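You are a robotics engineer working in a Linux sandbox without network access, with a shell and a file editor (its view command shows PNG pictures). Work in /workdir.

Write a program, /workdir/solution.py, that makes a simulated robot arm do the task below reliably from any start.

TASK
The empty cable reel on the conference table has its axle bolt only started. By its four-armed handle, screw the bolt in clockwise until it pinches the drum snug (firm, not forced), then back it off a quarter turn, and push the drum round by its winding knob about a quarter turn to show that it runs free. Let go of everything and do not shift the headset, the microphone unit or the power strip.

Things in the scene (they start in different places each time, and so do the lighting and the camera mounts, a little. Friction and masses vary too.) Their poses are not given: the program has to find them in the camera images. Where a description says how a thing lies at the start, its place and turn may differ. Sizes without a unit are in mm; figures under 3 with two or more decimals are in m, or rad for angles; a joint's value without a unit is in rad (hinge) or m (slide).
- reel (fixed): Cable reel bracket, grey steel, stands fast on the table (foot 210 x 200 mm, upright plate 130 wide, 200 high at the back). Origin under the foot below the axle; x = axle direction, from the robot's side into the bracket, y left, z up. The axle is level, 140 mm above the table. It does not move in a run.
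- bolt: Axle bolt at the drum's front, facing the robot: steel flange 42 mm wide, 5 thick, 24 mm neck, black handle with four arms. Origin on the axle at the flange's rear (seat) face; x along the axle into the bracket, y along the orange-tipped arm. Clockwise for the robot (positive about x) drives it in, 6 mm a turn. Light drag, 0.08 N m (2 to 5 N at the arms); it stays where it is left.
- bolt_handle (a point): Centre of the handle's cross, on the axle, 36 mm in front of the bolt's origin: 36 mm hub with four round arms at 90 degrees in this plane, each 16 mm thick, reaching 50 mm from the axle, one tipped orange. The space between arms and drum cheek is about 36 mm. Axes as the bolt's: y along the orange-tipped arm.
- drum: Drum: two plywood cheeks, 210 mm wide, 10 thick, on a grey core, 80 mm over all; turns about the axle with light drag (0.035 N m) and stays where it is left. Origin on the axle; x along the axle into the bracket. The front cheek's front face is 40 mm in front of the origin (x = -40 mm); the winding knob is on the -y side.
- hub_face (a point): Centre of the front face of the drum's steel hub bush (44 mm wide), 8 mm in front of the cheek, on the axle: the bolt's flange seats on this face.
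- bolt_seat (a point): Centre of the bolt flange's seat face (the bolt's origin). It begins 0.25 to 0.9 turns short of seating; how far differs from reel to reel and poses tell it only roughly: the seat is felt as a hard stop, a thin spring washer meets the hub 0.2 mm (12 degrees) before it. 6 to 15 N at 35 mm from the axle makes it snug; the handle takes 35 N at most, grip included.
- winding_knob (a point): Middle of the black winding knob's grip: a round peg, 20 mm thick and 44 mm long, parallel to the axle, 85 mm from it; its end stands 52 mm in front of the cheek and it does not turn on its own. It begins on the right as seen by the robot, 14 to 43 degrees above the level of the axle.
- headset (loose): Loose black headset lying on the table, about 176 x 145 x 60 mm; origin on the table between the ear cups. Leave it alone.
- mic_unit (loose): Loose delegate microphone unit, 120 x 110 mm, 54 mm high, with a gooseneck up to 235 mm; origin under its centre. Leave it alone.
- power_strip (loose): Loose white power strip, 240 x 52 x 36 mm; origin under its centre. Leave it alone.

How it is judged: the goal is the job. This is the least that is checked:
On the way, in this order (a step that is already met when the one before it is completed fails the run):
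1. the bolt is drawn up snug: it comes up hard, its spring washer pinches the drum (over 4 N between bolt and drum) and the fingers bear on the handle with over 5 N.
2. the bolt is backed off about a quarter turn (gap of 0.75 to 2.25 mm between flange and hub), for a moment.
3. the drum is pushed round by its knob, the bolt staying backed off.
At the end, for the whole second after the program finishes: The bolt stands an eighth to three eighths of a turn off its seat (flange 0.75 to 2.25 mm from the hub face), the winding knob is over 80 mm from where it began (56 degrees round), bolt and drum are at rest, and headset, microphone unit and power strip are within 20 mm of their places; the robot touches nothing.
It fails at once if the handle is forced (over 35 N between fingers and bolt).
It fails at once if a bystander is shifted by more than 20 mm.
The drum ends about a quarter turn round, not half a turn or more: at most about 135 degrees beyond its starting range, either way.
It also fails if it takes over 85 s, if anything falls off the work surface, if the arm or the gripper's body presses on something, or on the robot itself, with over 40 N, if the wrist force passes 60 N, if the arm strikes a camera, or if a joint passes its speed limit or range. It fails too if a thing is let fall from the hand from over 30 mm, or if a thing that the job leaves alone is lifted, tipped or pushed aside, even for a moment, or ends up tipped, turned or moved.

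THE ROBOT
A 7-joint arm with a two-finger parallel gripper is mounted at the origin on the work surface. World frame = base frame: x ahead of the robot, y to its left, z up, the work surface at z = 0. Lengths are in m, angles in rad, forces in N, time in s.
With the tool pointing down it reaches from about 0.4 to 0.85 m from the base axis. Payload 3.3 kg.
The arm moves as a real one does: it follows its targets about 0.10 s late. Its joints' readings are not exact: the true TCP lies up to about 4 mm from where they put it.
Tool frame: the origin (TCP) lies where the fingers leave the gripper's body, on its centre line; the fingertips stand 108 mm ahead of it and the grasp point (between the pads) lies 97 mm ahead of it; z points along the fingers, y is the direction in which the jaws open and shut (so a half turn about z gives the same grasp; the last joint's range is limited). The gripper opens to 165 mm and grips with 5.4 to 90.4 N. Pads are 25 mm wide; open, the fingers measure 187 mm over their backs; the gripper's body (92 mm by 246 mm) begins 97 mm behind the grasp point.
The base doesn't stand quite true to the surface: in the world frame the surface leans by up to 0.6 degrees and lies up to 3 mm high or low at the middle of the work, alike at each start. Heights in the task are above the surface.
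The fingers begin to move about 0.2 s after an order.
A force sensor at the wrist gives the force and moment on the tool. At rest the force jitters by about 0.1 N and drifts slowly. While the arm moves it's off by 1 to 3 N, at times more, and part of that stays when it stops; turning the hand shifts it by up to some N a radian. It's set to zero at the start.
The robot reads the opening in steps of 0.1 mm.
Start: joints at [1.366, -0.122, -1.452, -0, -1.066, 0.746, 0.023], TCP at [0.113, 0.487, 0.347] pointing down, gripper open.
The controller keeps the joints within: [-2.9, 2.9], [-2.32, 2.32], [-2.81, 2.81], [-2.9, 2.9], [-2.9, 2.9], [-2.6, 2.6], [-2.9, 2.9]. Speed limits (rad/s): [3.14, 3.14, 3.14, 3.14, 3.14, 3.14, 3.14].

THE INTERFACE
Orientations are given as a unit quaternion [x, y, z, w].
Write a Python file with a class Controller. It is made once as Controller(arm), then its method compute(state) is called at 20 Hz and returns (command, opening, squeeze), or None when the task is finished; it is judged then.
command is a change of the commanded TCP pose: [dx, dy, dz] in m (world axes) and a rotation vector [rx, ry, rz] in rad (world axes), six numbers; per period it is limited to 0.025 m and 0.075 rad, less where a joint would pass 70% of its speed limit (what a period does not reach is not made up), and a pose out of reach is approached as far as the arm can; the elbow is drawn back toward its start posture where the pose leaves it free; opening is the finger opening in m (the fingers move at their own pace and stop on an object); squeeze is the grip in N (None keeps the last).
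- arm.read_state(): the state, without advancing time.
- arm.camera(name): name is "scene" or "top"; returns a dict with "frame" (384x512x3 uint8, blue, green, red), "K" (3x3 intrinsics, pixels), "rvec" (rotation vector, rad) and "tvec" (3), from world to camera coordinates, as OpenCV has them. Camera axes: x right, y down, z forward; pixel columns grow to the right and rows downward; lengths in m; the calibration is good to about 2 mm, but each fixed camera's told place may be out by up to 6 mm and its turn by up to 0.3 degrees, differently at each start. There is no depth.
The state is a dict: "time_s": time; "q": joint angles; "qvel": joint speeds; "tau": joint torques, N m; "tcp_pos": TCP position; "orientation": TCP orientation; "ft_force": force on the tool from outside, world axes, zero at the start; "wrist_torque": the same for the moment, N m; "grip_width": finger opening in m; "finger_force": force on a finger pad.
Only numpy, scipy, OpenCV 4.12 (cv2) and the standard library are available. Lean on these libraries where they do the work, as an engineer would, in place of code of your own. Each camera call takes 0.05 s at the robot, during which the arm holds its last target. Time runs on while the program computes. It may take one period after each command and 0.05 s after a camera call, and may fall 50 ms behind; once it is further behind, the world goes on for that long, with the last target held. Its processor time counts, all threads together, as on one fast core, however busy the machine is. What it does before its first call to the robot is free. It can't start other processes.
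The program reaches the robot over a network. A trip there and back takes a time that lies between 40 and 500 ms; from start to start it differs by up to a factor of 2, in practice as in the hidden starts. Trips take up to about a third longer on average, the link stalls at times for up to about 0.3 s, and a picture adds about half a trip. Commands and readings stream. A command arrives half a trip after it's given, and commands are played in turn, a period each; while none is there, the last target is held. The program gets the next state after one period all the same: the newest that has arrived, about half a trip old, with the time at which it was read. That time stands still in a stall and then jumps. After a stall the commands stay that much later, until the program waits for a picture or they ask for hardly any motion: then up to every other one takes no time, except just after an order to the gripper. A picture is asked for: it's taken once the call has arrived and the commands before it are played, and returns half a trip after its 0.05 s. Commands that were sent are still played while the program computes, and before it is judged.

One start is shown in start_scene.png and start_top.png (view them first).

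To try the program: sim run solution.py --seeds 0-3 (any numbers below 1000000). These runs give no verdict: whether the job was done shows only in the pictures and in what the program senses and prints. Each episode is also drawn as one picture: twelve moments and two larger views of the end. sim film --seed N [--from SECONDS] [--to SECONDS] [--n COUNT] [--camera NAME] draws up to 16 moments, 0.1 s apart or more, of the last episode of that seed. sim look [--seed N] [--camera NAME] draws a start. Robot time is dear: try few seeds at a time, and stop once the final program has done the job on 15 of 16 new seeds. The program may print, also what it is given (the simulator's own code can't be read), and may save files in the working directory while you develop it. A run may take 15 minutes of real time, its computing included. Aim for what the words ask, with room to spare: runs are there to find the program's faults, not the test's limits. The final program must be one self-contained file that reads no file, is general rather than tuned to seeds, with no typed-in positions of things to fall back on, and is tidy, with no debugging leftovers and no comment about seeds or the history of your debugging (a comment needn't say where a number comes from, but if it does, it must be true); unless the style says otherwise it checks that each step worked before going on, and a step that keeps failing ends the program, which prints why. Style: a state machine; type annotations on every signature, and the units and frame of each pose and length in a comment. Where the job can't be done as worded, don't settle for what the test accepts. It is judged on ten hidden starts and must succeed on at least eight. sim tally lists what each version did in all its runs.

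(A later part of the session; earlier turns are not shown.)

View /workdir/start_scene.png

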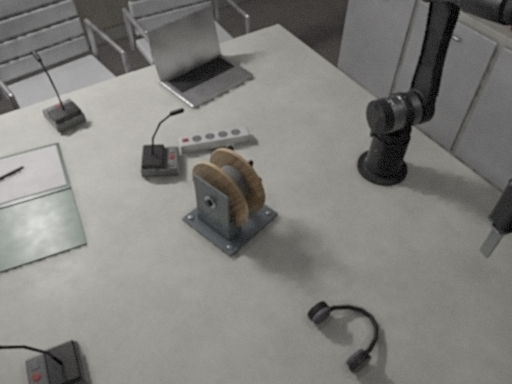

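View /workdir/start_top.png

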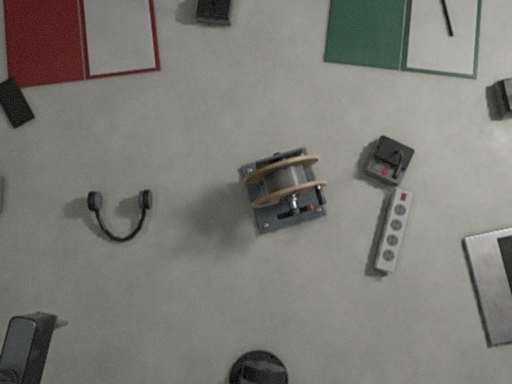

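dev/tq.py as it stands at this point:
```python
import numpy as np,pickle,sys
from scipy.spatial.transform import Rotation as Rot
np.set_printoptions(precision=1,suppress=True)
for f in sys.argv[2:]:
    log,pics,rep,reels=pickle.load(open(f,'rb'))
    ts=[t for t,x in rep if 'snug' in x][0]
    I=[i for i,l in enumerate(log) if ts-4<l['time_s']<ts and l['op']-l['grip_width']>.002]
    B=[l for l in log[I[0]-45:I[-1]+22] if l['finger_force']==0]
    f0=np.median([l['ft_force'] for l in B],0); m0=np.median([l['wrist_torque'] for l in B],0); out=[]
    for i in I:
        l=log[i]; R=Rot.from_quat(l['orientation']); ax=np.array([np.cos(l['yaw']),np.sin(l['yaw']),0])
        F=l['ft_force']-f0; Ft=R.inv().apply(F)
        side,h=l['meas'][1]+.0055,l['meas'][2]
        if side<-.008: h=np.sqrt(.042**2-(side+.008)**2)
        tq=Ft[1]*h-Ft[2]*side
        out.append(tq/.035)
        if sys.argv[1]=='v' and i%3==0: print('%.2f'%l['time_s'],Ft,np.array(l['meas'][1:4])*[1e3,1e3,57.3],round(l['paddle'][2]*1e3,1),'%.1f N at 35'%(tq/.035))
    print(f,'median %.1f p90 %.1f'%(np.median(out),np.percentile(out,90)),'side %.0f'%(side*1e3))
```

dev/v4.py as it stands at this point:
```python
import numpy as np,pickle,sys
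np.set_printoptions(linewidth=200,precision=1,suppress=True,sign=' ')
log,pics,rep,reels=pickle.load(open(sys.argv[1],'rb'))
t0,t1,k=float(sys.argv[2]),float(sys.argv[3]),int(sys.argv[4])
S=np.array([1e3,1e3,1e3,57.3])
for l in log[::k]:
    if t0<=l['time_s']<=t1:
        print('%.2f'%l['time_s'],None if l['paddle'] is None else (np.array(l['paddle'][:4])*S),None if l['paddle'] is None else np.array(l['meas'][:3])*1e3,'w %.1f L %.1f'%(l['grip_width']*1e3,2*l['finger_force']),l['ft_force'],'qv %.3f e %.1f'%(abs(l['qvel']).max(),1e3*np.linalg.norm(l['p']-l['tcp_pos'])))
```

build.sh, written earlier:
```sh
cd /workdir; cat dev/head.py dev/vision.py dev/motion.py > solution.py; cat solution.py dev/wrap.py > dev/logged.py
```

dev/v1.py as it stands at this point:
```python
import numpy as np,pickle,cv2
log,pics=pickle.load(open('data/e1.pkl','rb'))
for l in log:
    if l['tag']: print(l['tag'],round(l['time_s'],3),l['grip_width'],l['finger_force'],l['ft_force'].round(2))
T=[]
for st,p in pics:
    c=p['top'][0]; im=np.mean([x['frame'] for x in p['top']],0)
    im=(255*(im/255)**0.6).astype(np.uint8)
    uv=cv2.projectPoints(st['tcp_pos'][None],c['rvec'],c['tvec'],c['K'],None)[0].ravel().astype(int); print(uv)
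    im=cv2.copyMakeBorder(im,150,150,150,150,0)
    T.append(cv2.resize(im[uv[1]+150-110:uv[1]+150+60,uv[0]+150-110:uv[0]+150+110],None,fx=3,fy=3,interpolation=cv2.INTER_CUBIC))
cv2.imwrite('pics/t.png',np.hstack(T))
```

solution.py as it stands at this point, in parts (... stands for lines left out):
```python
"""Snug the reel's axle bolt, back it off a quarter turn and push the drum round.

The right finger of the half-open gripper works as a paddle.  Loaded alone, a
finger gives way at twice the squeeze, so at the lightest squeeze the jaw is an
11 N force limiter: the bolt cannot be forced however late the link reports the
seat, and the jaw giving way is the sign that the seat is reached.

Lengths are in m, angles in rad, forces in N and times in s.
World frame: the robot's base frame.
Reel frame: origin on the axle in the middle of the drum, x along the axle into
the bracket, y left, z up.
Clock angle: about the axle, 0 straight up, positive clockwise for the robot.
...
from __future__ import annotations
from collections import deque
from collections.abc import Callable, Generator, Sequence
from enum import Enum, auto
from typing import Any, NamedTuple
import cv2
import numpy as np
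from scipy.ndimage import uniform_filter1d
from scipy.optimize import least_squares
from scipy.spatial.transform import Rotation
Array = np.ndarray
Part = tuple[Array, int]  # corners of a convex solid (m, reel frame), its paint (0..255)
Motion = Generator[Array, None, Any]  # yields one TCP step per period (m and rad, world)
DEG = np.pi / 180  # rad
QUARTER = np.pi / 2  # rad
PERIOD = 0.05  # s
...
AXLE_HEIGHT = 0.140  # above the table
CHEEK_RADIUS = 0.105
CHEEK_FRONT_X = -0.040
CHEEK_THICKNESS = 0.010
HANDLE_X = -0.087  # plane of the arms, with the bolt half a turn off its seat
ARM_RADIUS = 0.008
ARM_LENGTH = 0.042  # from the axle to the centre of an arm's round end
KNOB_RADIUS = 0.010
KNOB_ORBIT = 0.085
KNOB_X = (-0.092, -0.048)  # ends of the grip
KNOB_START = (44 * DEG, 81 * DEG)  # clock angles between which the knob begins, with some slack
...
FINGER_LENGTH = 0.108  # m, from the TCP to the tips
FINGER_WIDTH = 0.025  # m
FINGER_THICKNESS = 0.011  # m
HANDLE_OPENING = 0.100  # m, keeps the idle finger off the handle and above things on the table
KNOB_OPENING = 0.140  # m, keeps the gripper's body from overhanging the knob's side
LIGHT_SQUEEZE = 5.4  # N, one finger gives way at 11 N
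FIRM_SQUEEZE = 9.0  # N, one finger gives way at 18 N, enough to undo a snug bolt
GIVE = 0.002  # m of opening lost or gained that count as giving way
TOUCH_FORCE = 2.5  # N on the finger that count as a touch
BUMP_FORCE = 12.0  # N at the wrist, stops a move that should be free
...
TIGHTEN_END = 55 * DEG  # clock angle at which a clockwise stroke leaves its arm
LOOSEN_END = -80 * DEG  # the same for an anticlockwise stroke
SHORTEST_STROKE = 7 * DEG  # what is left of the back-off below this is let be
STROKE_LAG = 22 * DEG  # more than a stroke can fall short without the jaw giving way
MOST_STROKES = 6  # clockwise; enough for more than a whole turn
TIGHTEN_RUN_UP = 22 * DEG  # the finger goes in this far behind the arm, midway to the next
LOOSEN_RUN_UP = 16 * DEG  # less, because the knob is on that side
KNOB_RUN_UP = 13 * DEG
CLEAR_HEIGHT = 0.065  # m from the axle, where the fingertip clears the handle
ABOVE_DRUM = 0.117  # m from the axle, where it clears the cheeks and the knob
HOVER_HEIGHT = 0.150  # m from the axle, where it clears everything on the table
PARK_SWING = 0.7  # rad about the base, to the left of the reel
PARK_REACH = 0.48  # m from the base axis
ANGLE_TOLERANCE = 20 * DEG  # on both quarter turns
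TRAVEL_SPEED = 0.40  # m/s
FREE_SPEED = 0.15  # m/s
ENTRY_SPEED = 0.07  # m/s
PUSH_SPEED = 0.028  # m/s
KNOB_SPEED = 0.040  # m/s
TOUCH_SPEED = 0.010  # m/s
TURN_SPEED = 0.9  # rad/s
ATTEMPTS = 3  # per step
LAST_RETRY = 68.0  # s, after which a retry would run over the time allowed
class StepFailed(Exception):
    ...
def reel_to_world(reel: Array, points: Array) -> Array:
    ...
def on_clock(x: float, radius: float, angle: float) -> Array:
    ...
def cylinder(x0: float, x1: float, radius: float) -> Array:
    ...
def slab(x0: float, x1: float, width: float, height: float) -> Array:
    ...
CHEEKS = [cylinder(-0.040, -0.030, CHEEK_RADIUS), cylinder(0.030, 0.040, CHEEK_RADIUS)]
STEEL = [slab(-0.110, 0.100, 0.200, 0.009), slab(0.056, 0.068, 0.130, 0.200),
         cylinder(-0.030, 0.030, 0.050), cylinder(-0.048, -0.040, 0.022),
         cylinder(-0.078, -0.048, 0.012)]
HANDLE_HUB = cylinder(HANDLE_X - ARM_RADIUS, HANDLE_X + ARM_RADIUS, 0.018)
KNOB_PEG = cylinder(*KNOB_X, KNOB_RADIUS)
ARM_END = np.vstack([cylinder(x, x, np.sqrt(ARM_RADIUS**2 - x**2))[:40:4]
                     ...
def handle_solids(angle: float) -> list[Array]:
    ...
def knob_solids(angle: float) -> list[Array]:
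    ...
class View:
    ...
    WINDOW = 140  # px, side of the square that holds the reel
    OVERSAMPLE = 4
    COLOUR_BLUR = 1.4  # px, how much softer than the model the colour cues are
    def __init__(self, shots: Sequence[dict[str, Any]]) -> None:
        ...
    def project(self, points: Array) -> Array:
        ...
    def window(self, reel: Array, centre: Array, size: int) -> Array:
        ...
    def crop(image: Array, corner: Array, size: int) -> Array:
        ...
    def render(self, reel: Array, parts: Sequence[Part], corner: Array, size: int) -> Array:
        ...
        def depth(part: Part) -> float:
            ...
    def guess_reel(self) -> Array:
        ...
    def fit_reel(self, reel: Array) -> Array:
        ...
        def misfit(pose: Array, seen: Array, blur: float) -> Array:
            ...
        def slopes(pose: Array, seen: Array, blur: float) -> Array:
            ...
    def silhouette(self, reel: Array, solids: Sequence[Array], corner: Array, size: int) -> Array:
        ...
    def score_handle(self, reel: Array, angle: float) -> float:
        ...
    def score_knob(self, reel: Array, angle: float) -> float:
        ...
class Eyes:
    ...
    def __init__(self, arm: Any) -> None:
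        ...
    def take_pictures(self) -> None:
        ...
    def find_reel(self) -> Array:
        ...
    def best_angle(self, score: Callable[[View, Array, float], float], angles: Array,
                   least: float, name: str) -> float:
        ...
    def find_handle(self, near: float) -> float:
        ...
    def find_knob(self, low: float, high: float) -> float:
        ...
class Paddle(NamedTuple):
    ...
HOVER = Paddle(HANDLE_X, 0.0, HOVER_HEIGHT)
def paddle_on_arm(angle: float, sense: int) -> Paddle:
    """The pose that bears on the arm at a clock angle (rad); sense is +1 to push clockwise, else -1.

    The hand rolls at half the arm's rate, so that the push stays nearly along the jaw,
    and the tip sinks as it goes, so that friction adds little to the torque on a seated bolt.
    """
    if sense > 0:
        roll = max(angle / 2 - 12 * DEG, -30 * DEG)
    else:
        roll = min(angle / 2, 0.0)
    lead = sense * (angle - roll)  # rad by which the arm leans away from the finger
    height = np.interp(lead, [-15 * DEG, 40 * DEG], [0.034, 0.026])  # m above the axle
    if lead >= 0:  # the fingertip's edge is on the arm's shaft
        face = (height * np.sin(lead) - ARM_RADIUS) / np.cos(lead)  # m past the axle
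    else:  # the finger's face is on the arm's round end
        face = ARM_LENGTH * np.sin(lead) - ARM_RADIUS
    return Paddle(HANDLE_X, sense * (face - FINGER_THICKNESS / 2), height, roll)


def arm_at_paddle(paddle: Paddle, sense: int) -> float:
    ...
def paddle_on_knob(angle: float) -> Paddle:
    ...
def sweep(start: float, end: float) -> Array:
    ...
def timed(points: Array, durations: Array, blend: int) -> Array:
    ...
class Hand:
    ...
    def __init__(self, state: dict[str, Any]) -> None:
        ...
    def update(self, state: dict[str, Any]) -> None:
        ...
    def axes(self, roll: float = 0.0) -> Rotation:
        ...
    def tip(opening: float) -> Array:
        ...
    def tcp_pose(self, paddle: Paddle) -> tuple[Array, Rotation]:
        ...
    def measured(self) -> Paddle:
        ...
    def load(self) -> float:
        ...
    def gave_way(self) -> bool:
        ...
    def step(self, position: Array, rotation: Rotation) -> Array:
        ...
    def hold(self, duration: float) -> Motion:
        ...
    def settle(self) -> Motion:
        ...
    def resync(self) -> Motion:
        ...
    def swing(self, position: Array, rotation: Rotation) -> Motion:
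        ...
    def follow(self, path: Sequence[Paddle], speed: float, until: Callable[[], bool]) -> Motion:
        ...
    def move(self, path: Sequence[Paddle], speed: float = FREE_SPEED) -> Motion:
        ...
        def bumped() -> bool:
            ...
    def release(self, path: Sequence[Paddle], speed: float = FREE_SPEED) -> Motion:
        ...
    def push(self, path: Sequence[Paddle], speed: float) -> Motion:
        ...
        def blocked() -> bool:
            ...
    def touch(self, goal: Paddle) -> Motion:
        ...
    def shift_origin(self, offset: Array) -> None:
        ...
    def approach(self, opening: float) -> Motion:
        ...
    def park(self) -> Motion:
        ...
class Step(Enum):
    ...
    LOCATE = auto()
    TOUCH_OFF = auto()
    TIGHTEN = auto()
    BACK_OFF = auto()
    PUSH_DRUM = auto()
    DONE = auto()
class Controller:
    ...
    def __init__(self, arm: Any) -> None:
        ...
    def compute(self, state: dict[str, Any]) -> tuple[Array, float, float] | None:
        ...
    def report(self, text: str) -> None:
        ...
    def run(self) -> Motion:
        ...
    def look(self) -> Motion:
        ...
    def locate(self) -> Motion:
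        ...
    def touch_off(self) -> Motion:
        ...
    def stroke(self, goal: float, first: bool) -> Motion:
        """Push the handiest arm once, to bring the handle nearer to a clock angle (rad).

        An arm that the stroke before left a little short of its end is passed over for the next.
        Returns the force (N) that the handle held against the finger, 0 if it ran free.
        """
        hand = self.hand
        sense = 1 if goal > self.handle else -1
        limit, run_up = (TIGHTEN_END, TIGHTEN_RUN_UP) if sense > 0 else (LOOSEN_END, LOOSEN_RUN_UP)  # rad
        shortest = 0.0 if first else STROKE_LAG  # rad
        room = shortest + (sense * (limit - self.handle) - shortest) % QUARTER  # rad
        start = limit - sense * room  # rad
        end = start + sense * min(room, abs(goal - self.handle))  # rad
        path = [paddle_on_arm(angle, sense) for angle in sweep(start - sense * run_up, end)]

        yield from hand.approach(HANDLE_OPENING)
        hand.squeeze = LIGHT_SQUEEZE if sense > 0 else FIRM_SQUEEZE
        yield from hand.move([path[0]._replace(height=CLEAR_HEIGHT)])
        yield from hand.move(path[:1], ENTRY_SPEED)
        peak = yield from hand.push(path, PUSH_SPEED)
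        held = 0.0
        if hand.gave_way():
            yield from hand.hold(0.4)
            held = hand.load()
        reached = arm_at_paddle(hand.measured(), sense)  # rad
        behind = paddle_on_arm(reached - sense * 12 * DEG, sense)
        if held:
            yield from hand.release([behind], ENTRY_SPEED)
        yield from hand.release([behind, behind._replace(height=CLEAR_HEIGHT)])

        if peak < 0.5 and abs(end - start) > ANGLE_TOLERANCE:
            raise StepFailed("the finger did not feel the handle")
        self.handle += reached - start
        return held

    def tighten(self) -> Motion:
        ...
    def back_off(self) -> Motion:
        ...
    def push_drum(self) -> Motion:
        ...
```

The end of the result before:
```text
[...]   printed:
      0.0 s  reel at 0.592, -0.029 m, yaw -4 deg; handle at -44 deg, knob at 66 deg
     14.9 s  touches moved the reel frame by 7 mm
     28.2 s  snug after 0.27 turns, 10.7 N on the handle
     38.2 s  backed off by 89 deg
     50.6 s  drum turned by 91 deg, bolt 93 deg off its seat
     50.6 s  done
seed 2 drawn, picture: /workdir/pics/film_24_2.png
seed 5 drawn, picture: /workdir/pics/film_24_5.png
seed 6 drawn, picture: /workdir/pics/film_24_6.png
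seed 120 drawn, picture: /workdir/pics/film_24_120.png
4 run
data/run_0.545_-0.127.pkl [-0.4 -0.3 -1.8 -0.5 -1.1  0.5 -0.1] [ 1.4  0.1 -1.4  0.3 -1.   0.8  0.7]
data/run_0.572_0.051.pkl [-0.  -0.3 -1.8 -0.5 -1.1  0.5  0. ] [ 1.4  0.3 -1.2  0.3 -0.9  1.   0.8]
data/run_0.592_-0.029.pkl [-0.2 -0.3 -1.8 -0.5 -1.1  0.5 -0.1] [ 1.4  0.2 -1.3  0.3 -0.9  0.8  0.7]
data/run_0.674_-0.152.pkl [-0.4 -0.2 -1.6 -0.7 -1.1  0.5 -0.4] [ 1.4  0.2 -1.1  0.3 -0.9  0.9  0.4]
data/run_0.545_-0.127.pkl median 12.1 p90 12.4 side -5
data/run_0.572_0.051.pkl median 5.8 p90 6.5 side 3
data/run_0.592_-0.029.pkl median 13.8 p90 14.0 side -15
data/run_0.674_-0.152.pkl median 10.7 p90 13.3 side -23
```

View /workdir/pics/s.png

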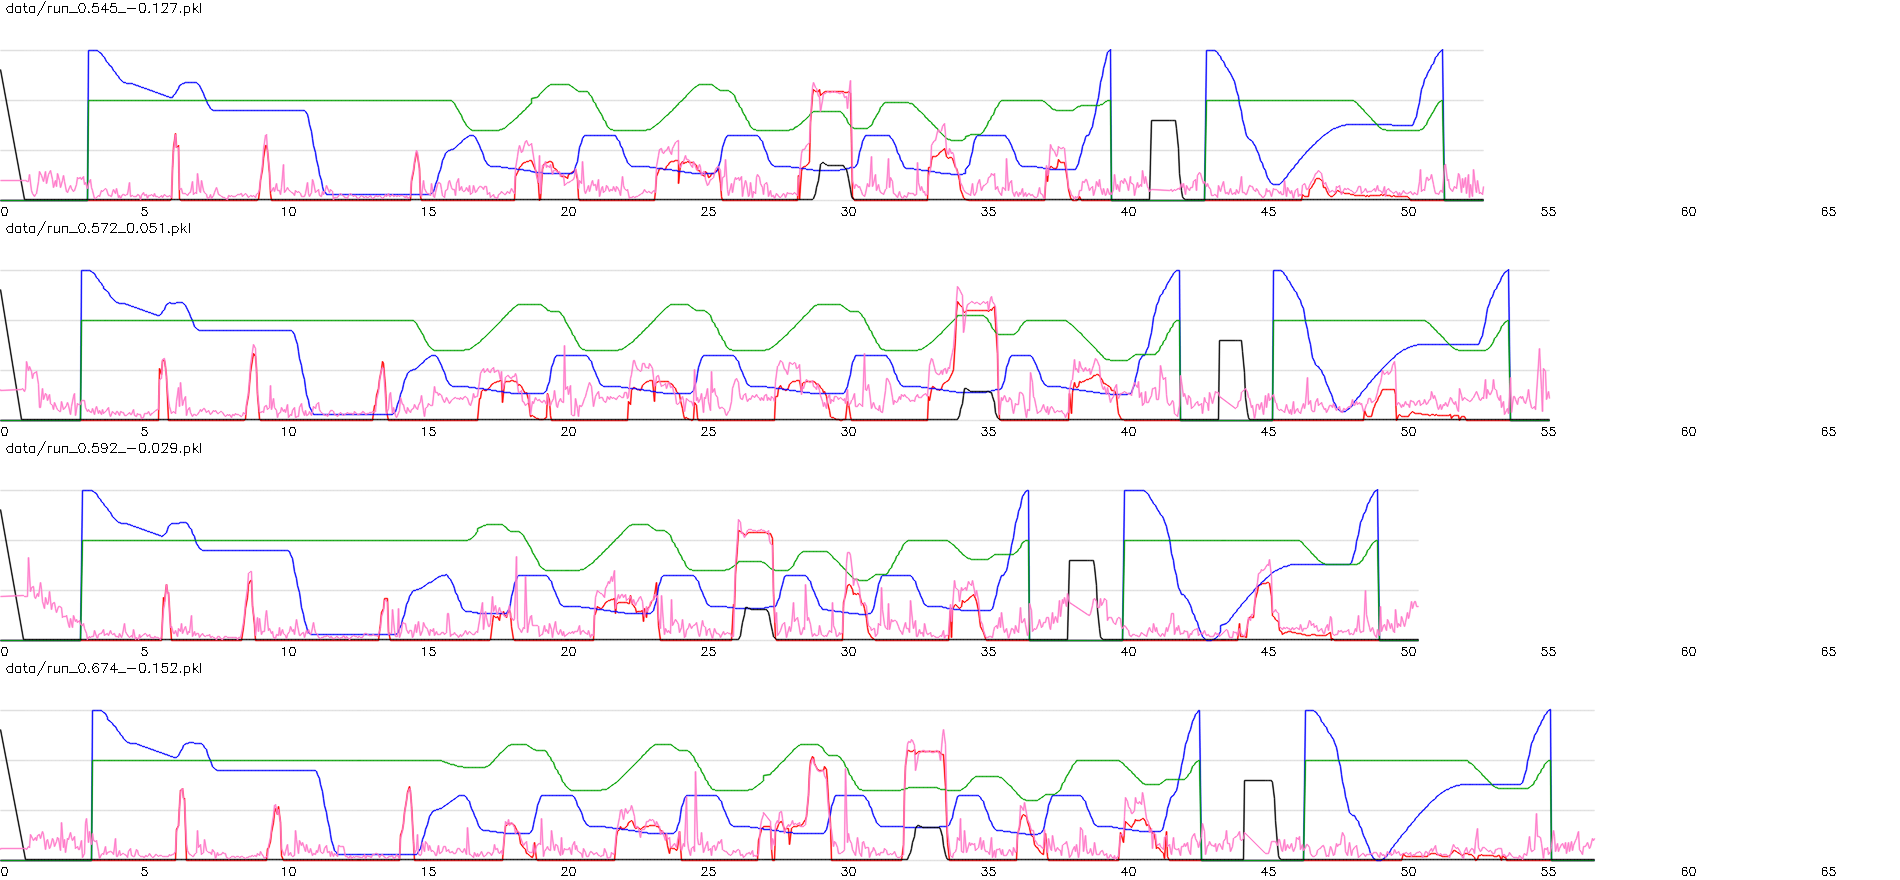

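```bash
cd /workdir; python3 dev/tq.py v data/run_0.572_0.051.pkl; python3 dev/v4.py data/run_0.572_0.051.pkl 32 36 2;  python3 dev/v4.py data/run_0.592_-0.029.pkl 22.3 23.6 1
```

```text
34.26 [ 1.   9.3 -8.7] [-11.7  30.1   4.2] 27.7 6.5 N at 35
34.41 [ 1.5  6.2 -5.9] [-12.2  30.4   4.2] 27.7 4.2 N at 35
34.56 [ 0.7  8.4 -7.9] [-12.4  30.4   4.2] 27.7 5.7 N at 35
34.71 [ 1.   8.5 -8.1] [-12.4  30.4   4.2] 27.7 5.8 N at 35
34.86 [ 1.   8.4 -8.1] [-12.3  30.4   4.2] 27.7 5.7 N at 35
35.01 [ 0.9  8.3 -7.9] [-12.4  30.4   4.2] 27.7 5.7 N at 35
35.16 [ 0.7  8.4 -8.2] [-12.1  30.5   3.6] 27.8 5.8 N at 35
35.31 [-0.   7.5 -8.1] [-9.6 31.4 -1. ] 28.5 5.8 N at 35
35.46 [-0.4  7.3 -9.6] [-5.1 32.1 -8.7] 29.6 6.8 N at 35
data/run_0.572_0.051.pkl median 5.8 p90 6.5 side 3
32.06 [-87.  -33.3  40.6 -30. ] [-85.4 -34.8  58. ] w 100.0 L 0.0 [ 3.   0.8 -0.9] qv 0.148 e 17.6
32.16 [-87.  -33.3  35.9 -30. ] [-85.7 -34.6  50.5] w 100.0 L 0.0 [ 3.4  0.3 -1.6] qv 0.160 e 14.7
32.26 [-87.  -33.3  34.  -30. ] [-85.8 -34.3  43.2] w 100.0 L 0.0 [ 3.3  0.9 -1.6] qv 0.144 e 9.3
32.36 [-87.  -32.5  34.  -30. ] [-85.9 -34.   37.5] w 100.0 L 0.0 [ 3.3  0.6 -1.7] qv 0.092 e 3.9
32.46 [-87.  -30.5  34.  -30. ] [-85.8 -33.6  34.5] w 100.0 L 0.0 [ 3.2  0.8 -1.4] qv 0.033 e 3.2
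32.56 [-87.  -27.7  34.  -30. ] [-85.5 -32.8  33.9] w 100.0 L 0.0 [ 3.1  0.7 -1.2] qv 0.021 e 5.1
32.66 [-87.  -24.9  33.9 -30. ] [-85.3 -32.   34.3] w 100.0 L 0.0 [ 3.   0.6 -1.1] qv 0.038 e 7.0
32.76 [-87.  -22.2  33.5 -30. ] [-85.4 -30.3  34.7] w 100.0 L 0.0 [ 3.4  0.8 -1.9] qv 0.046 e 8.0
32.86 [-87.  -19.5  33.  -29.7] [-85.6 -27.2  34.5] w 100.0 L 0.0 [ 3.5  0.5 -1.8] qv 0.047 e 8.1
32.96 [-87.  -17.4  32.6 -28.7] [-85.7 -24.8  33.6] w 100.0 L 0.0 [ 3.3  1.  -1.6] qv 0.051 e 9.7
33.06 [-87.  -15.6  32.2 -26.9] [-85.5 -22.8  32.4] w 100.0 L 0.0 [ 3.   1.  -1.8] qv 0.095 e 12.9
33.16 [-87.  -14.1  31.9 -24.7] [-85.2 -21.1  31.3] w 100.0 L 2.4 [ 2.9  2.3 -2. ] qv 0.188 e 15.9
33.26 [-87.  -12.6  31.6 -22.3] [-84.9 -21.5  30.9] w 100.0 L 3.1 [ 2.8  5.4 -0.4] qv 0.270 e 19.0
33.36 [-87.  -11.2  31.2 -19.7] [-84.8 -20.   31.2] w 100.0 L 3.3 [ 2.5  4.5  0.1] qv 0.304 e 19.6
33.46 [-87.   -9.8  30.8 -17.1] [-84.7 -18.1  31.1] w 100.0 L 3.1 [ 2.8  3.8  0.7] qv 0.317 e 19.7
33.56 [-87.   -8.5  30.4 -14.4] [-84.6 -16.6  30.9] w 100.0 L 3.0 [ 3.   3.7  1.1] qv 0.322 e 19.9
33.66 [-87.   -7.1  30.  -11.6] [-84.6 -15.1  30.7] w 100.0 L 3.5 [ 3.9  3.6  1.2] qv 0.349 e 19.9
33.76 [-87.   -5.8  29.6  -8.8] [-84.7 -13.7  30.6] w 99.9 L 3.8 [ 4.5  3.7  2.2] qv 0.346 e 20.0
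33.86 [-87.   -4.4  29.2  -6. ] [-84.7 -12.1  30.6] w 100.0 L 3.9 [ 3.9  3.5  2.9] qv 0.377 e 20.0
33.96 [-87.   -3.1  28.8  -3.1] [-84.7 -10.9  30.5] w 100.0 L 4.4 [ 4.1  3.3  4.1] qv 0.406 e 20.2
34.06 [-87.   -1.8  28.4  -0.2] [-84.7  -9.9  30.4] w 99.9 L 5.0 [ 3.5  3.8  5.8] qv 0.436 e 20.5
34.16 [-87.   -0.4  27.9   2.7] [-84.8 -10.8  30.2] w 99.9 L 10.7 [ 3.4  9.4  6.5] qv 0.477 e 22.3
34.26 [-87.    0.3  27.7   4.2] [-84.8 -11.7  30.1] w 97.8 L 11.6 [  3.5  10.2   7.1] qv 0.492 e 19.7
34.36 [-87.    0.3  27.7   4.2] [-84.9 -12.1  30.2] w 91.7 L 11.3 [ 2.5  9.1  7.6] qv 0.523 e 11.6
34.46 [-87.    0.3  27.7   4.2] [-84.9 -12.3  30.4] w 84.4 L 10.8 [ 3.2  6.7  5.7] qv 0.168 e 5.5
34.56 [-87.    0.3  27.7   4.2] [-84.9 -12.4  30.4] w 84.7 L 11.0 [ 3.5  8.5  7.1] qv 0.031 e 5.2
34.66 [-87.    0.3  27.7   4.2] [-84.9 -12.4  30.4] w 85.6 L 11.0 [ 3.4  8.6  7.3] qv 0.005 e 5.5
34.76 [-87.    0.3  27.7   4.2] [-84.9 -12.4  30.4] w 85.7 L 11.0 [ 3.4  8.4  7.4] qv 0.001 e 5.5
34.86 [-87.    0.3  27.7   4.2] [-84.9 -12.3  30.4] w 85.8 L 11.0 [ 3.2  8.5  7.2] qv 0.000 e 5.5
34.96 [-87.    0.3  27.7   4.2] [-84.9 -12.4  30.4] w 85.8 L 11.0 [ 3.4  8.4  7.3] qv 0.001 e 5.5
35.06 [-87.    0.3  27.7   4.2] [-84.9 -12.4  30.4] w 85.8 L 11.0 [ 3.4  8.5  7.1] qv 0.001 e 5.5
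35.16 [-87.    0.   27.8   3.6] [-84.9 -12.1  30.5] w 85.8 L 11.0 [ 3.5  8.5  7.4] qv 0.001 e 4.7
35.26 [-87.   -1.2  28.2   1.1] [-85.  -10.7  31. ] w 85.8 L 11.0 [ 3.7  8.4  7.5] qv 0.002 e 7.4
35.36 [-87.   -3.4  28.8  -3.6] [-85.   -8.2  31.7] w 86.1 L 11.0 [ 3.2  7.6  8.9] qv 0.180 e 19.7
35.46 [-87.   -5.8  29.6  -8.7] [-85.   -5.1  32.1] w 88.2 L 11.1 [ 4.4  7.6  8.4] qv 0.517 e 30.3
35.56 [-87.   -7.7  30.2 -12.7] [-84.8  -2.6  32.1] w 96.1 L 9.7 [ 3.6  7.3  7.9] qv 0.781 e 31.2
35.66 [-87.   -8.6  30.5 -14.6] [-85.2  -2.   31.6] w 99.5 L 2.2 [ 3.9  1.   2. ] qv 0.746 e 24.0
35.76 [-87.   -8.7  32.  -14.8] [-87.3  -4.4  29.7] w 99.9 L 0.0 [ 2.4  0.7 -1.6] qv 0.500 e 11.5
35.86 [-87.   -8.7  39.5 -14.8] [-87.7  -7.3  29.1] w 100.0 L 0.0 [ 3.3  1.  -1.5] qv 0.214 e 10.0
35.96 [-87.   -8.7  52.4 -14.8] [-87.4  -7.8  30.4] w 100.0 L 0.0 [ 3.2 -0.3 -1.6] qv 0.089 e 21.8
22.33 [-87.    3.1  26.8  10.3] [-85.4  -7.6  28.9] w 100.0 L 3.8 [ 0.9 -0.6  3.2] qv 0.542 e 32.3
22.38 [-87.    3.8  26.6  11.7] [-85.4  -6.8  28.9] w 100.0 L 3.7 [ 2.7 -1.3  3.2] qv 0.550 e 32.2
22.43 [-87.    4.4  26.4  13.1] [-85.4  -6.1  28.8] w 100.0 L 3.7 [ 2.1 -1.1  3.3] qv 0.555 e 31.8
22.48 [-87.    4.9  26.3  14.1] [-85.4  -5.1  28.8] w 100.0 L 3.7 [ 1.9 -0.9  3.2] qv 0.560 e 30.5
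22.53 [-87.    5.3  26.2  14.9] [-85.3  -4.   28.8] w 100.0 L 4.4 [ 1.6 -1.   3.5] qv 0.564 e 28.4
22.58 [-87.    5.5  26.1  15.3] [-85.3  -2.9  28.6] w 100.0 L 3.6 [ 2.1 -1.1  2.6] qv 0.564 e 25.6
22.63 [-87.    5.6  26.1  15.5] [-85.3  -1.6  28.5] w 100.0 L 3.5 [ 2.  -0.5  2.5] qv 0.563 e 21.9
22.68 [-87.    5.6  26.1  15.5] [-85.3  -0.2  28.6] w 100.0 L 3.2 [ 2.  -0.5  1. ] qv 0.560 e 17.6
22.73 [-87.    5.6  26.1  15.5] [-85.3   0.9  28.8] w 100.0 L 2.8 [ 2.3 -0.2  0.9] qv 0.541 e 13.6
22.78 [-87.    5.6  26.1  15.5] [-85.3   2.1  28.7] w 100.0 L 2.8 [ 2.8 -0.1  0.7] qv 0.488 e 9.8
22.83 [-87.    5.6  26.1  15.5] [-85.3   3.2  28.6] w 100.0 L 2.8 [ 2.8  0.3 -0.2] qv 0.400 e 6.6
22.88 [-87.    5.6  26.1  15.5] [-85.3   4.1  28.4] w 100.0 L 2.9 [ 2.6  0.5  0.2] qv 0.299 e 4.1
22.93 [-87.    5.6  26.1  15.5] [-85.3   4.8  28.2] w 100.0 L 2.9 [ 2.5 -0.   0.5] qv 0.191 e 2.6
22.98 [-87.    5.6  26.1  15.5] [-85.4   5.6  28.1] w 100.0 L 1.8 [ 2.1 -1.3  1.5] qv 0.099 e 1.9
23.03 [-87.    5.6  26.1  15.5] [-85.6   6.4  28. ] w 100.0 L 3.1 [ 2.  -2.1  1.8] qv 0.047 e 1.9
23.08 [-87.    5.6  26.1  15.5] [-85.6   5.9  27.6] w 100.0 L 2.3 [ 2.2 -1.6  2.6] qv 0.010 e 1.7
23.13 [-87.    5.6  26.1  15.5] [-85.8   6.2  27.4] w 100.0 L 3.1 [ 2.  -2.1  2.5] qv 0.011 e 1.5
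23.18 [-87.    5.4  26.1  15. ] [-85.8   6.5  27.1] w 100.0 L 3.4 [ 2.2 -2.1  3.1] qv 0.009 e 2.5
23.23 [-87.    4.9  26.3  14. ] [-85.8   6.9  26.9] w 100.0 L 3.5 [ 2.4 -2.2  3.6] qv 0.008 e 5.3
23.28 [-87.    4.3  27.3  12.7] [-85.9   7.6  26.5] w 100.0 L 3.8 [ 2.4 -2.3  3.8] qv 0.007 e 8.7
23.33 [-87.    3.7  29.9  11.5] [-86.    8.3  26.2] w 100.0 L 4.0 [ 2.8 -2.3  3.8] qv 0.058 e 12.2
23.38 [-87.    3.1  33.9  10.2] [-86.2   9.2  25.9] w 100.0 L 4.5 [ 2.5 -2.4  4.5] qv 0.181 e 16.1
23.43 [-87.    2.7  39.4   9.5] [-86.3  10.   25.5] w 100.0 L 5.8 [ 2.9 -2.8  4.3] qv 0.332 e 19.3
23.48 [-87.    2.6  46.3   9.3] [-86.5   9.4  25.5] w 100.0 L 3.9 [ 4.  -2.5  3.9] qv 0.413 e 22.6
23.53 [-87.    2.6  53.    9.3] [-86.9   8.9  26.3] w 100.0 L 1.4 [ 4.  -3.6  0.9] qv 0.444 e 26.8
23.58 [-87.    2.6  58.3   9.3] [-87.8   7.5  28.3] w 100.0 L 0.0 [ 1.9 -4.2 -0.9] qv 0.442 e 29.5
```

```bash
cd /workdir; python3 - <<'E'
def rep(a,b):
    global s
    assert s.count(a)==1,a
    s=s.replace(a,b)
s=open('dev/motion.py').read()
rep("[0.034, 0.026]","[0.034, 0.028]")
rep('''        reached = arm_at_paddle(hand.measured(), sense)  # rad
        behind = paddle_on_arm(reached - sense * 12 * DEG, sense)
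''','''        contact = hand.measured()  # m, reel frame turned by the roll
        reached = arm_at_paddle(contact, sense)  # rad
        behind = hand.paddle._replace(side=contact.side - sense * 0.005)
''')
open('dev/motion.py','w').write(s)
s=open('dev/head.py').read()
rep("11 N force limiter: the bolt cannot be forced however late the link reports the\nseat, and the jaw giving way is the sign that the seat is reached.","11 N force limiter: the bolt is not forced although the link reports the seat\nlate, and the jaw giving way is the sign that the seat is reached.")
open('dev/head.py','w').write(s)
E
sh dev/build.sh; md5sum solution.py; sim run solution.py --seeds 200-203
```

```text
e12bac1934a847ea2b792ee90cf4f5c2  solution.py
seed 200: ran (58.98 s, 0.19 s of it while the program computed)
  peaks (forces smoothed over 0.04 s; joint_speed as a share of its limit): {'wrist_N': 12.28, 'joint_speed': 0.29}
  printed:
      0.0 s  reel at 0.617, 0.081 m, yaw -11 deg; handle at 26 deg, knob at 60 deg
     15.3 s  touches moved the reel frame by 2 mm
     34.2 s  snug after 0.53 turns, 10.8 N on the handle
     44.3 s  backed off by 95 deg
     56.9 s  drum turned by 97 deg, bolt 95 deg off its seat
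     56.9 s  done
seed 201: ran (54.75 s, 0.2 s of it while the program computed)
  peaks (forces smoothed over 0.04 s; joint_speed as a share of its limit): {'wrist_N': 11.27, 'joint_speed': 0.33}
  printed:
      0.0 s  reel at 0.634, 0.009 m, yaw 3 deg; handle at -44 deg, knob at 50 deg
     15.6 s  touches moved the reel frame by 6 mm
     30.5 s  snug after 0.48 turns, 11.2 N on the handle
     41.0 s  backed off by 91 deg
     52.8 s  drum turned by 91 deg, bolt 93 deg off its seat
     52.8 s  done
seed 202: ran (59.06 s, 0.17 s of it while the program computed)
  peaks (forces smoothed over 0.04 s; joint_speed as a share of its limit): {'wrist_N': 12.45, 'joint_speed': 0.32}
  printed:
      0.0 s  reel at 0.647, -0.131 m, yaw 7 deg; handle at 32 deg, knob at 58 deg
     14.3 s  touches moved the reel frame by 7 mm
     34.1 s  snug after 0.71 turns, 11.4 N on the handle
     44.8 s  backed off by 87 deg
     57.0 s  drum turned by 93 deg, bolt 87 deg off its seat
     57.0 s  done
seed 203: ran (59.28 s, 0.23 s of it while the program computed)
  peaks (forces smoothed over 0.04 s; joint_speed as a share of its limit): {'wrist_N': 12.38, 'joint_speed': 0.38}
  printed:
      0.0 s  reel at 0.580, -0.112 m, yaw 9 deg; handle at 22 deg, knob at 50 deg
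     14.9 s  touches moved the reel frame by 8 mm
     34.8 s  snug after 0.72 turns, 11.3 N on the handle
     45.7 s  backed off by 88 deg
     57.4 s  drum turned by 93 deg, bolt 86 deg off its seat
     57.4 s  done
seed 200 drawn, picture: /workdir/pics/film_28_200.png
seed 201 drawn, picture: /workdir/pics/film_28_201.png
seed 202 drawn, picture: /workdir/pics/film_28_202.png
seed 203 drawn, picture: /workdir/pics/film_28_203.png
4 run
```

```bash
cd /workdir; sim run solution.py --seeds 204-209 | grep -v drawn
```

```text
seed 204: ran (63.23 s, 0.22 s of it while the program computed)
  peaks (forces smoothed over 0.04 s; joint_speed as a share of its limit): {'wrist_N': 11.58, 'joint_speed': 0.28}
  printed:
      0.0 s  reel at 0.709, 0.109 m, yaw -9 deg; handle at 14 deg, knob at 48 deg
     14.9 s  touches moved the reel frame by 6 mm
     39.0 s  snug after 0.89 turns, 10.8 N on the handle
     49.0 s  backed off by 94 deg
     61.3 s  drum turned by 89 deg, bolt 98 deg off its seat
     61.3 s  done
seed 205: ran (60.04 s, 0.19 s of it while the program computed)
  peaks (forces smoothed over 0.04 s; joint_speed as a share of its limit): {'wrist_N': 11.66, 'joint_speed': 0.29}
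  printed:
      0.0 s  reel at 0.696, -0.099 m, yaw -10 deg; handle at 6 deg, knob at 58 deg
     15.9 s  touches moved the reel frame by 3 mm
     34.8 s  snug after 0.62 turns, 10.7 N on the handle
     45.1 s  backed off by 94 deg
     57.8 s  drum turned by 95 deg, bolt 94 deg off its seat
     57.8 s  done
seed 206: ran (53.52 s, 0.2 s of it while the program computed)
  peaks (forces smoothed over 0.04 s; joint_speed as a share of its limit): {'wrist_N': 12.56, 'joint_speed': 0.32}
  printed:
      0.0 s  reel at 0.636, -0.072 m, yaw -6 deg; handle at 18 deg, knob at 70 deg
     15.8 s  touches moved the reel frame by 4 mm
     29.6 s  snug after 0.33 turns, 10.7 N on the handle
     39.8 s  backed off by 94 deg
     51.7 s  drum turned by 95 deg, bolt 94 deg off its seat
     51.7 s  done
seed 207: ran (50.23 s, 0.17 s of it while the program computed)
  peaks (forces smoothed over 0.04 s; joint_speed as a share of its limit): {'wrist_N': 12.9, 'joint_speed': 0.33}
  printed:
      0.0 s  reel at 0.622, -0.009 m, yaw 3 deg; handle at -20 deg, knob at 72 deg
     15.4 s  touches moved the reel frame by 2 mm
     25.9 s  snug after 0.37 turns, 11.3 N on the handle
     36.7 s  backed off by 90 deg
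     48.4 s  drum turned by 93 deg, bolt 104 deg off its seat
     48.4 s  done
seed 208: ran (48.53 s, 0.17 s of it while the program computed)
  peaks (forces smoothed over 0.04 s; joint_speed as a share of its limit): {'wrist_N': 12.18, 'joint_speed': 0.3}
  printed:
      0.0 s  reel at 0.639, 0.122 m, yaw 2 deg; handle at -28 deg, knob at 70 deg
     14.9 s  touches moved the reel frame by 3 mm
     24.6 s  snug after 0.30 turns, 10.9 N on the handle
     34.7 s  backed off by 90 deg
     46.6 s  drum turned by 95 deg, bolt 94 deg off its seat
     46.6 s  done
seed 209: ran (63.3 s, 0.24 s of it while the program computed)
  peaks (forces smoothed over 0.04 s; joint_speed as a share of its limit): {'wrist_N': 11.3, 'joint_speed': 0.3}
  printed:
      0.0 s  reel at 0.570, 0.057 m, yaw -17 deg; handle at -36 deg, knob at 70 deg
     15.4 s  touches moved the reel frame by 2 mm
     39.4 s  snug after 0.80 turns, 10.8 N on the handle
     49.3 s  backed off by 91 deg
     61.3 s  drum turned by 93 deg, bolt 87 deg off its seat
     61.3 s  done
6 run
```

```bash
cd /workdir; sim run solution.py --seeds 210,211,212,213,117,122 | grep -v drawn; sim film --seed 207 --from 36 --to 50 --n 2 --camera top; sim film --seed 207 --from 36 --to 50 --n 2 --camera scene; ls -t pics | head -3; python3 -c "
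import cv2,numpy as np,glob
T=[]
for s in list(range(200,214))+[117,122]:
    im=cv2.imread(glob.glob('pics/film_*_%d.png'%s)[0]); a=cv2.resize(im[:225,:300],(480,360))[60:290,90:400]; b=cv2.resize(im[675:,600:],(480,360))[60:290,90:400]
    t=np.hstack([a,b]); cv2.putText(t,str(s),(5,20),0,.6,(0,255,255),2); T.append(t)
T+=[T[0]*0]*2
cv2.imwrite('pics/t.png',np.vstack([np.hstack(T[i:i+3]) for i in range(0,18,3)]))"
```

View /workdir/pics/t.png

```text
seed 210: ran (63.83 s, 0.19 s of it while the program computed)
  peaks (forces smoothed over 0.04 s; joint_speed as a share of its limit): {'wrist_N': 12.96, 'joint_speed': 0.33}
  printed:
      0.0 s  reel at 0.604, 0.110 m, yaw 4 deg; handle at -8 deg, knob at 58 deg
     14.8 s  touches moved the reel frame by 4 mm
     39.4 s  snug after 0.88 turns, 10.8 N on the handle
     49.6 s  backed off by 92 deg
     61.8 s  drum turned by 93 deg, bolt 92 deg off its seat
     61.8 s  done
seed 211: ran (60.48 s, 0.17 s of it while the program computed)
  peaks (forces smoothed over 0.04 s; joint_speed as a share of its limit): {'wrist_N': 12.18, 'joint_speed': 0.32}
  printed:
      0.0 s  reel at 0.655, -0.083 m, yaw 5 deg; handle at -40 deg, knob at 70 deg
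     15.4 s  touches moved the reel frame by 2 mm
     36.0 s  snug after 0.70 turns, 11.3 N on the handle
     46.6 s  backed off by 92 deg
     58.5 s  drum turned by 93 deg, bolt 94 deg off its seat
     58.5 s  done
seed 212: ran (63.44 s, 0.23 s of it while the program computed)
  peaks (forces smoothed over 0.04 s; joint_speed as a share of its limit): {'wrist_N': 15.31, 'joint_speed': 0.32}
  printed:
      0.0 s  reel at 0.651, -0.105 m, yaw 10 deg; handle at 38 deg, knob at 72 deg
     15.5 s  touches moved the reel frame by 3 mm
     39.5 s  snug after 0.79 turns, 10.7 N on the handle
     49.5 s  backed off by 91 deg
     61.4 s  drum turned by 93 deg, bolt 97 deg off its seat
     61.4 s  done
seed 213: ran (58.41 s, 0.17 s of it while the program computed)
  peaks (forces smoothed over 0.04 s; joint_speed as a share of its limit): {'wrist_N': 13.12, 'joint_speed': 0.34}
  printed:
      0.0 s  reel at 0.612, -0.009 m, yaw -3 deg; handle at 38 deg, knob at 74 deg
     15.7 s  touches moved the reel frame by 5 mm
     34.8 s  snug after 0.64 turns, 10.9 N on the handle
     44.8 s  backed off by 92 deg
     56.5 s  drum turned by 95 deg, bolt 88 deg off its seat
     56.5 s  done
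seed 117: ran (56.38 s, 0.18 s of it while the program computed)
  peaks (forces smoothed over 0.04 s; joint_speed as a share of its limit): {'wrist_N': 12.77, 'joint_speed': 0.3}
  printed:
      0.0 s  reel at 0.675, -0.173 m, yaw -4 deg; handle at -34 deg, knob at 70 deg
     16.5 s  touches moved the reel frame by 3 mm
     31.7 s  snug after 0.57 turns, 10.9 N on the handle
     41.9 s  backed off by 88 deg
     54.4 s  drum turned by 93 deg, bolt 84 deg off its seat
     54.4 s  done
seed 122: ran (51.64 s, 0.19 s of it while the program computed)
  peaks (forces smoothed over 0.04 s; joint_speed as a share of its limit): {'wrist_N': 11.81, 'joint_speed': 0.29}
  printed:
      0.0 s  reel at 0.652, 0.037 m, yaw -10 deg; handle at -16 deg, knob at 70 deg
     16.3 s  touches moved the reel frame by 4 mm
     26.7 s  snug after 0.39 turns, 11.5 N on the handle
     37.4 s  backed off by 92 deg
     49.5 s  drum turned by 95 deg, bolt 92 deg off its seat
     49.5 s  done
6 run
picture: /workdir/pics/part_1_207.png
picture: /workdir/pics/part_2_207.png
part_2_207.png
part_1_207.png
film_40_213.png
```

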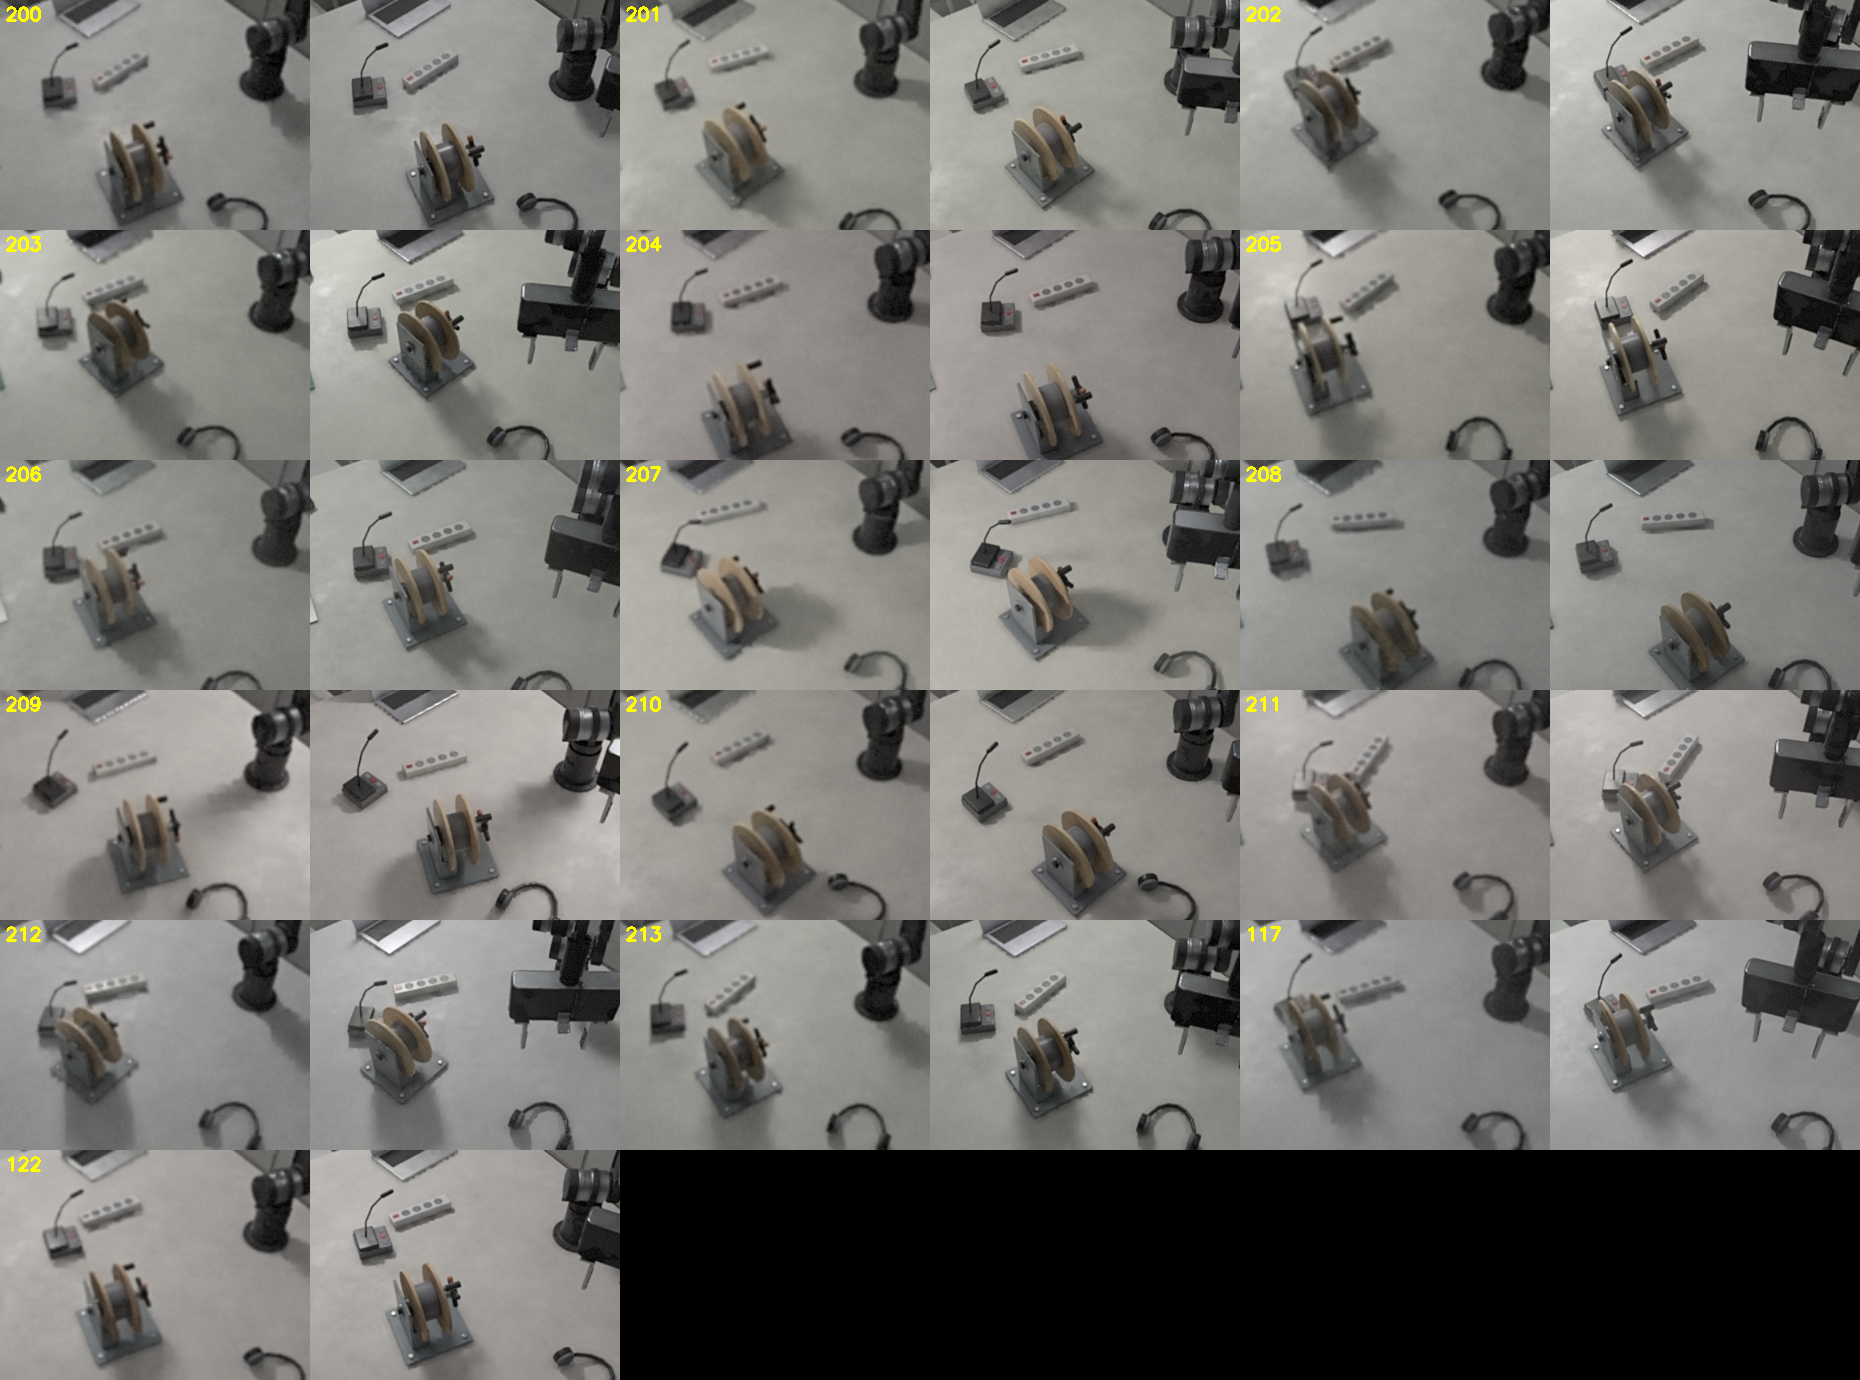

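```bash
cd /workdir; sim film --seed 207 --from 35.8 --to 49.5 --n 2 --camera top; python3 -c "
import cv2,glob,os
im=cv2.imread(max(glob.glob('pics/part_*207.png'),key=os.path.getmtime)); print(im.shape); cv2.imwrite('pics/t.png',cv2.resize(im,None,fx=1800/im.shape[1],fy=1800/im.shape[1],interpolation=cv2.INTER_CUBIC))"
md5sum solution.py; python3 - <<'E'
import ast,re
s=open('/workdir/solution.py').read(); t=ast.parse(s)
print([f.name for f in ast.walk(t) if isinstance(f,ast.FunctionDef) and (f.returns is None or any(a.annotation is None and a.arg!='self' for a in f.args.args))])
print([n for n in set(re.findall(r'^([A-Z_]+) =',s,re.M))|set(re.findall(r'def (\w+)',s)) if len(re.findall(r'\b'+n+r'\b',s))<2], re.findall(r'seed|pickle|open\(',s))
E
sim tally
```

View /workdir/pics/t.png

```text
picture: /workdir/pics/part_3_207.png
(450, 1200, 3)
e12bac1934a847ea2b792ee90cf4f5c2  solution.py
[]
['compute'] []
version 1, dev/cap.py: 6 runs, on seeds 0-5; peak wrist force 0 N, highest fall 0 mm, largest shift of a thing to be left alone 0 mm
version 2, dev/e1.py: 1 runs, on seeds 0; peak wrist force 2 N, highest fall 0 mm, largest shift of a thing to be left alone 0 mm
version 3, dev/e2.py: 1 runs, on seeds 0; peak wrist force 24 N, highest fall 0 mm, largest shift of a thing to be left alone 0 mm
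version 4, dev/logged.py: 1 runs, on seeds 0; peak wrist force 15 N, highest fall 0 mm, largest shift of a thing to be left alone 0 mm
version 5, dev/logged.py: 4 runs, on seeds 1-4; peak wrist force 14 N, highest fall 0 mm, largest shift of a thing to be left alone 0 mm
version 6, dev/fault.py: 1 runs, on seeds 0; peak wrist force 11 N, highest fall 0 mm, largest shift of a thing to be left alone 0 mm
version 7, solution.py: 4 runs, on seeds 103,105,116,120; peak wrist force 16 N, highest fall 0 mm, largest shift of a thing to be left alone 0 mm
version 8, dev/logged.py: 2 runs, on seeds 116,120; peak wrist force 17 N, highest fall 0 mm, largest shift of a thing to be left alone 0 mm
version 9, dev/logged.py: 4 runs, on seeds 2,5-6,120; peak wrist force 13 N, highest fall 0 mm, largest shift of a thing to be left alone 0 mm
version 10, solution.py as it stands: 16 runs, on seeds 117,122,200-213; peak wrist force 15 N, highest fall 0 mm, largest shift of a thing to be left alone 0 mm
```

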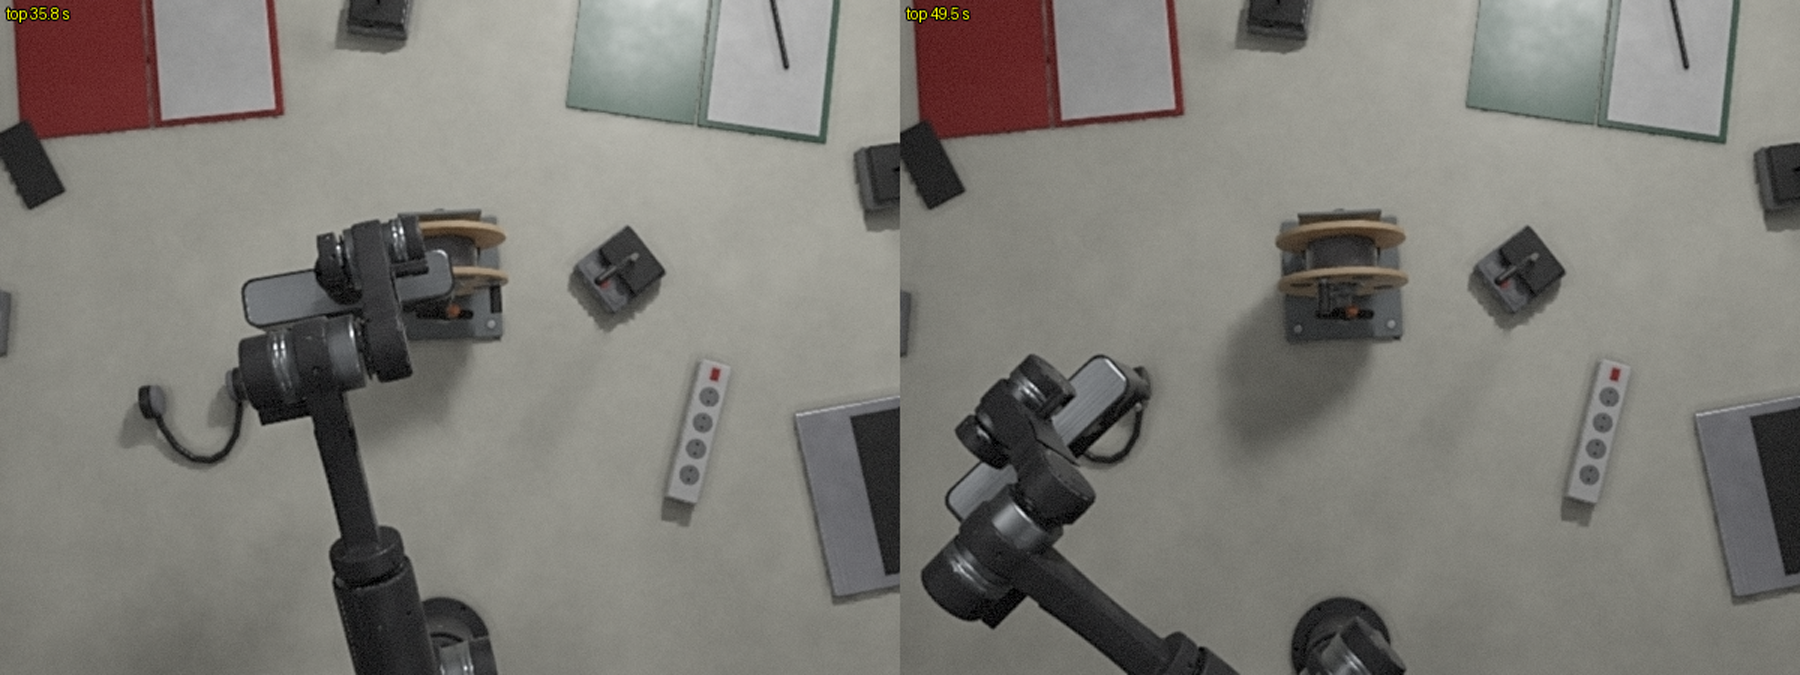

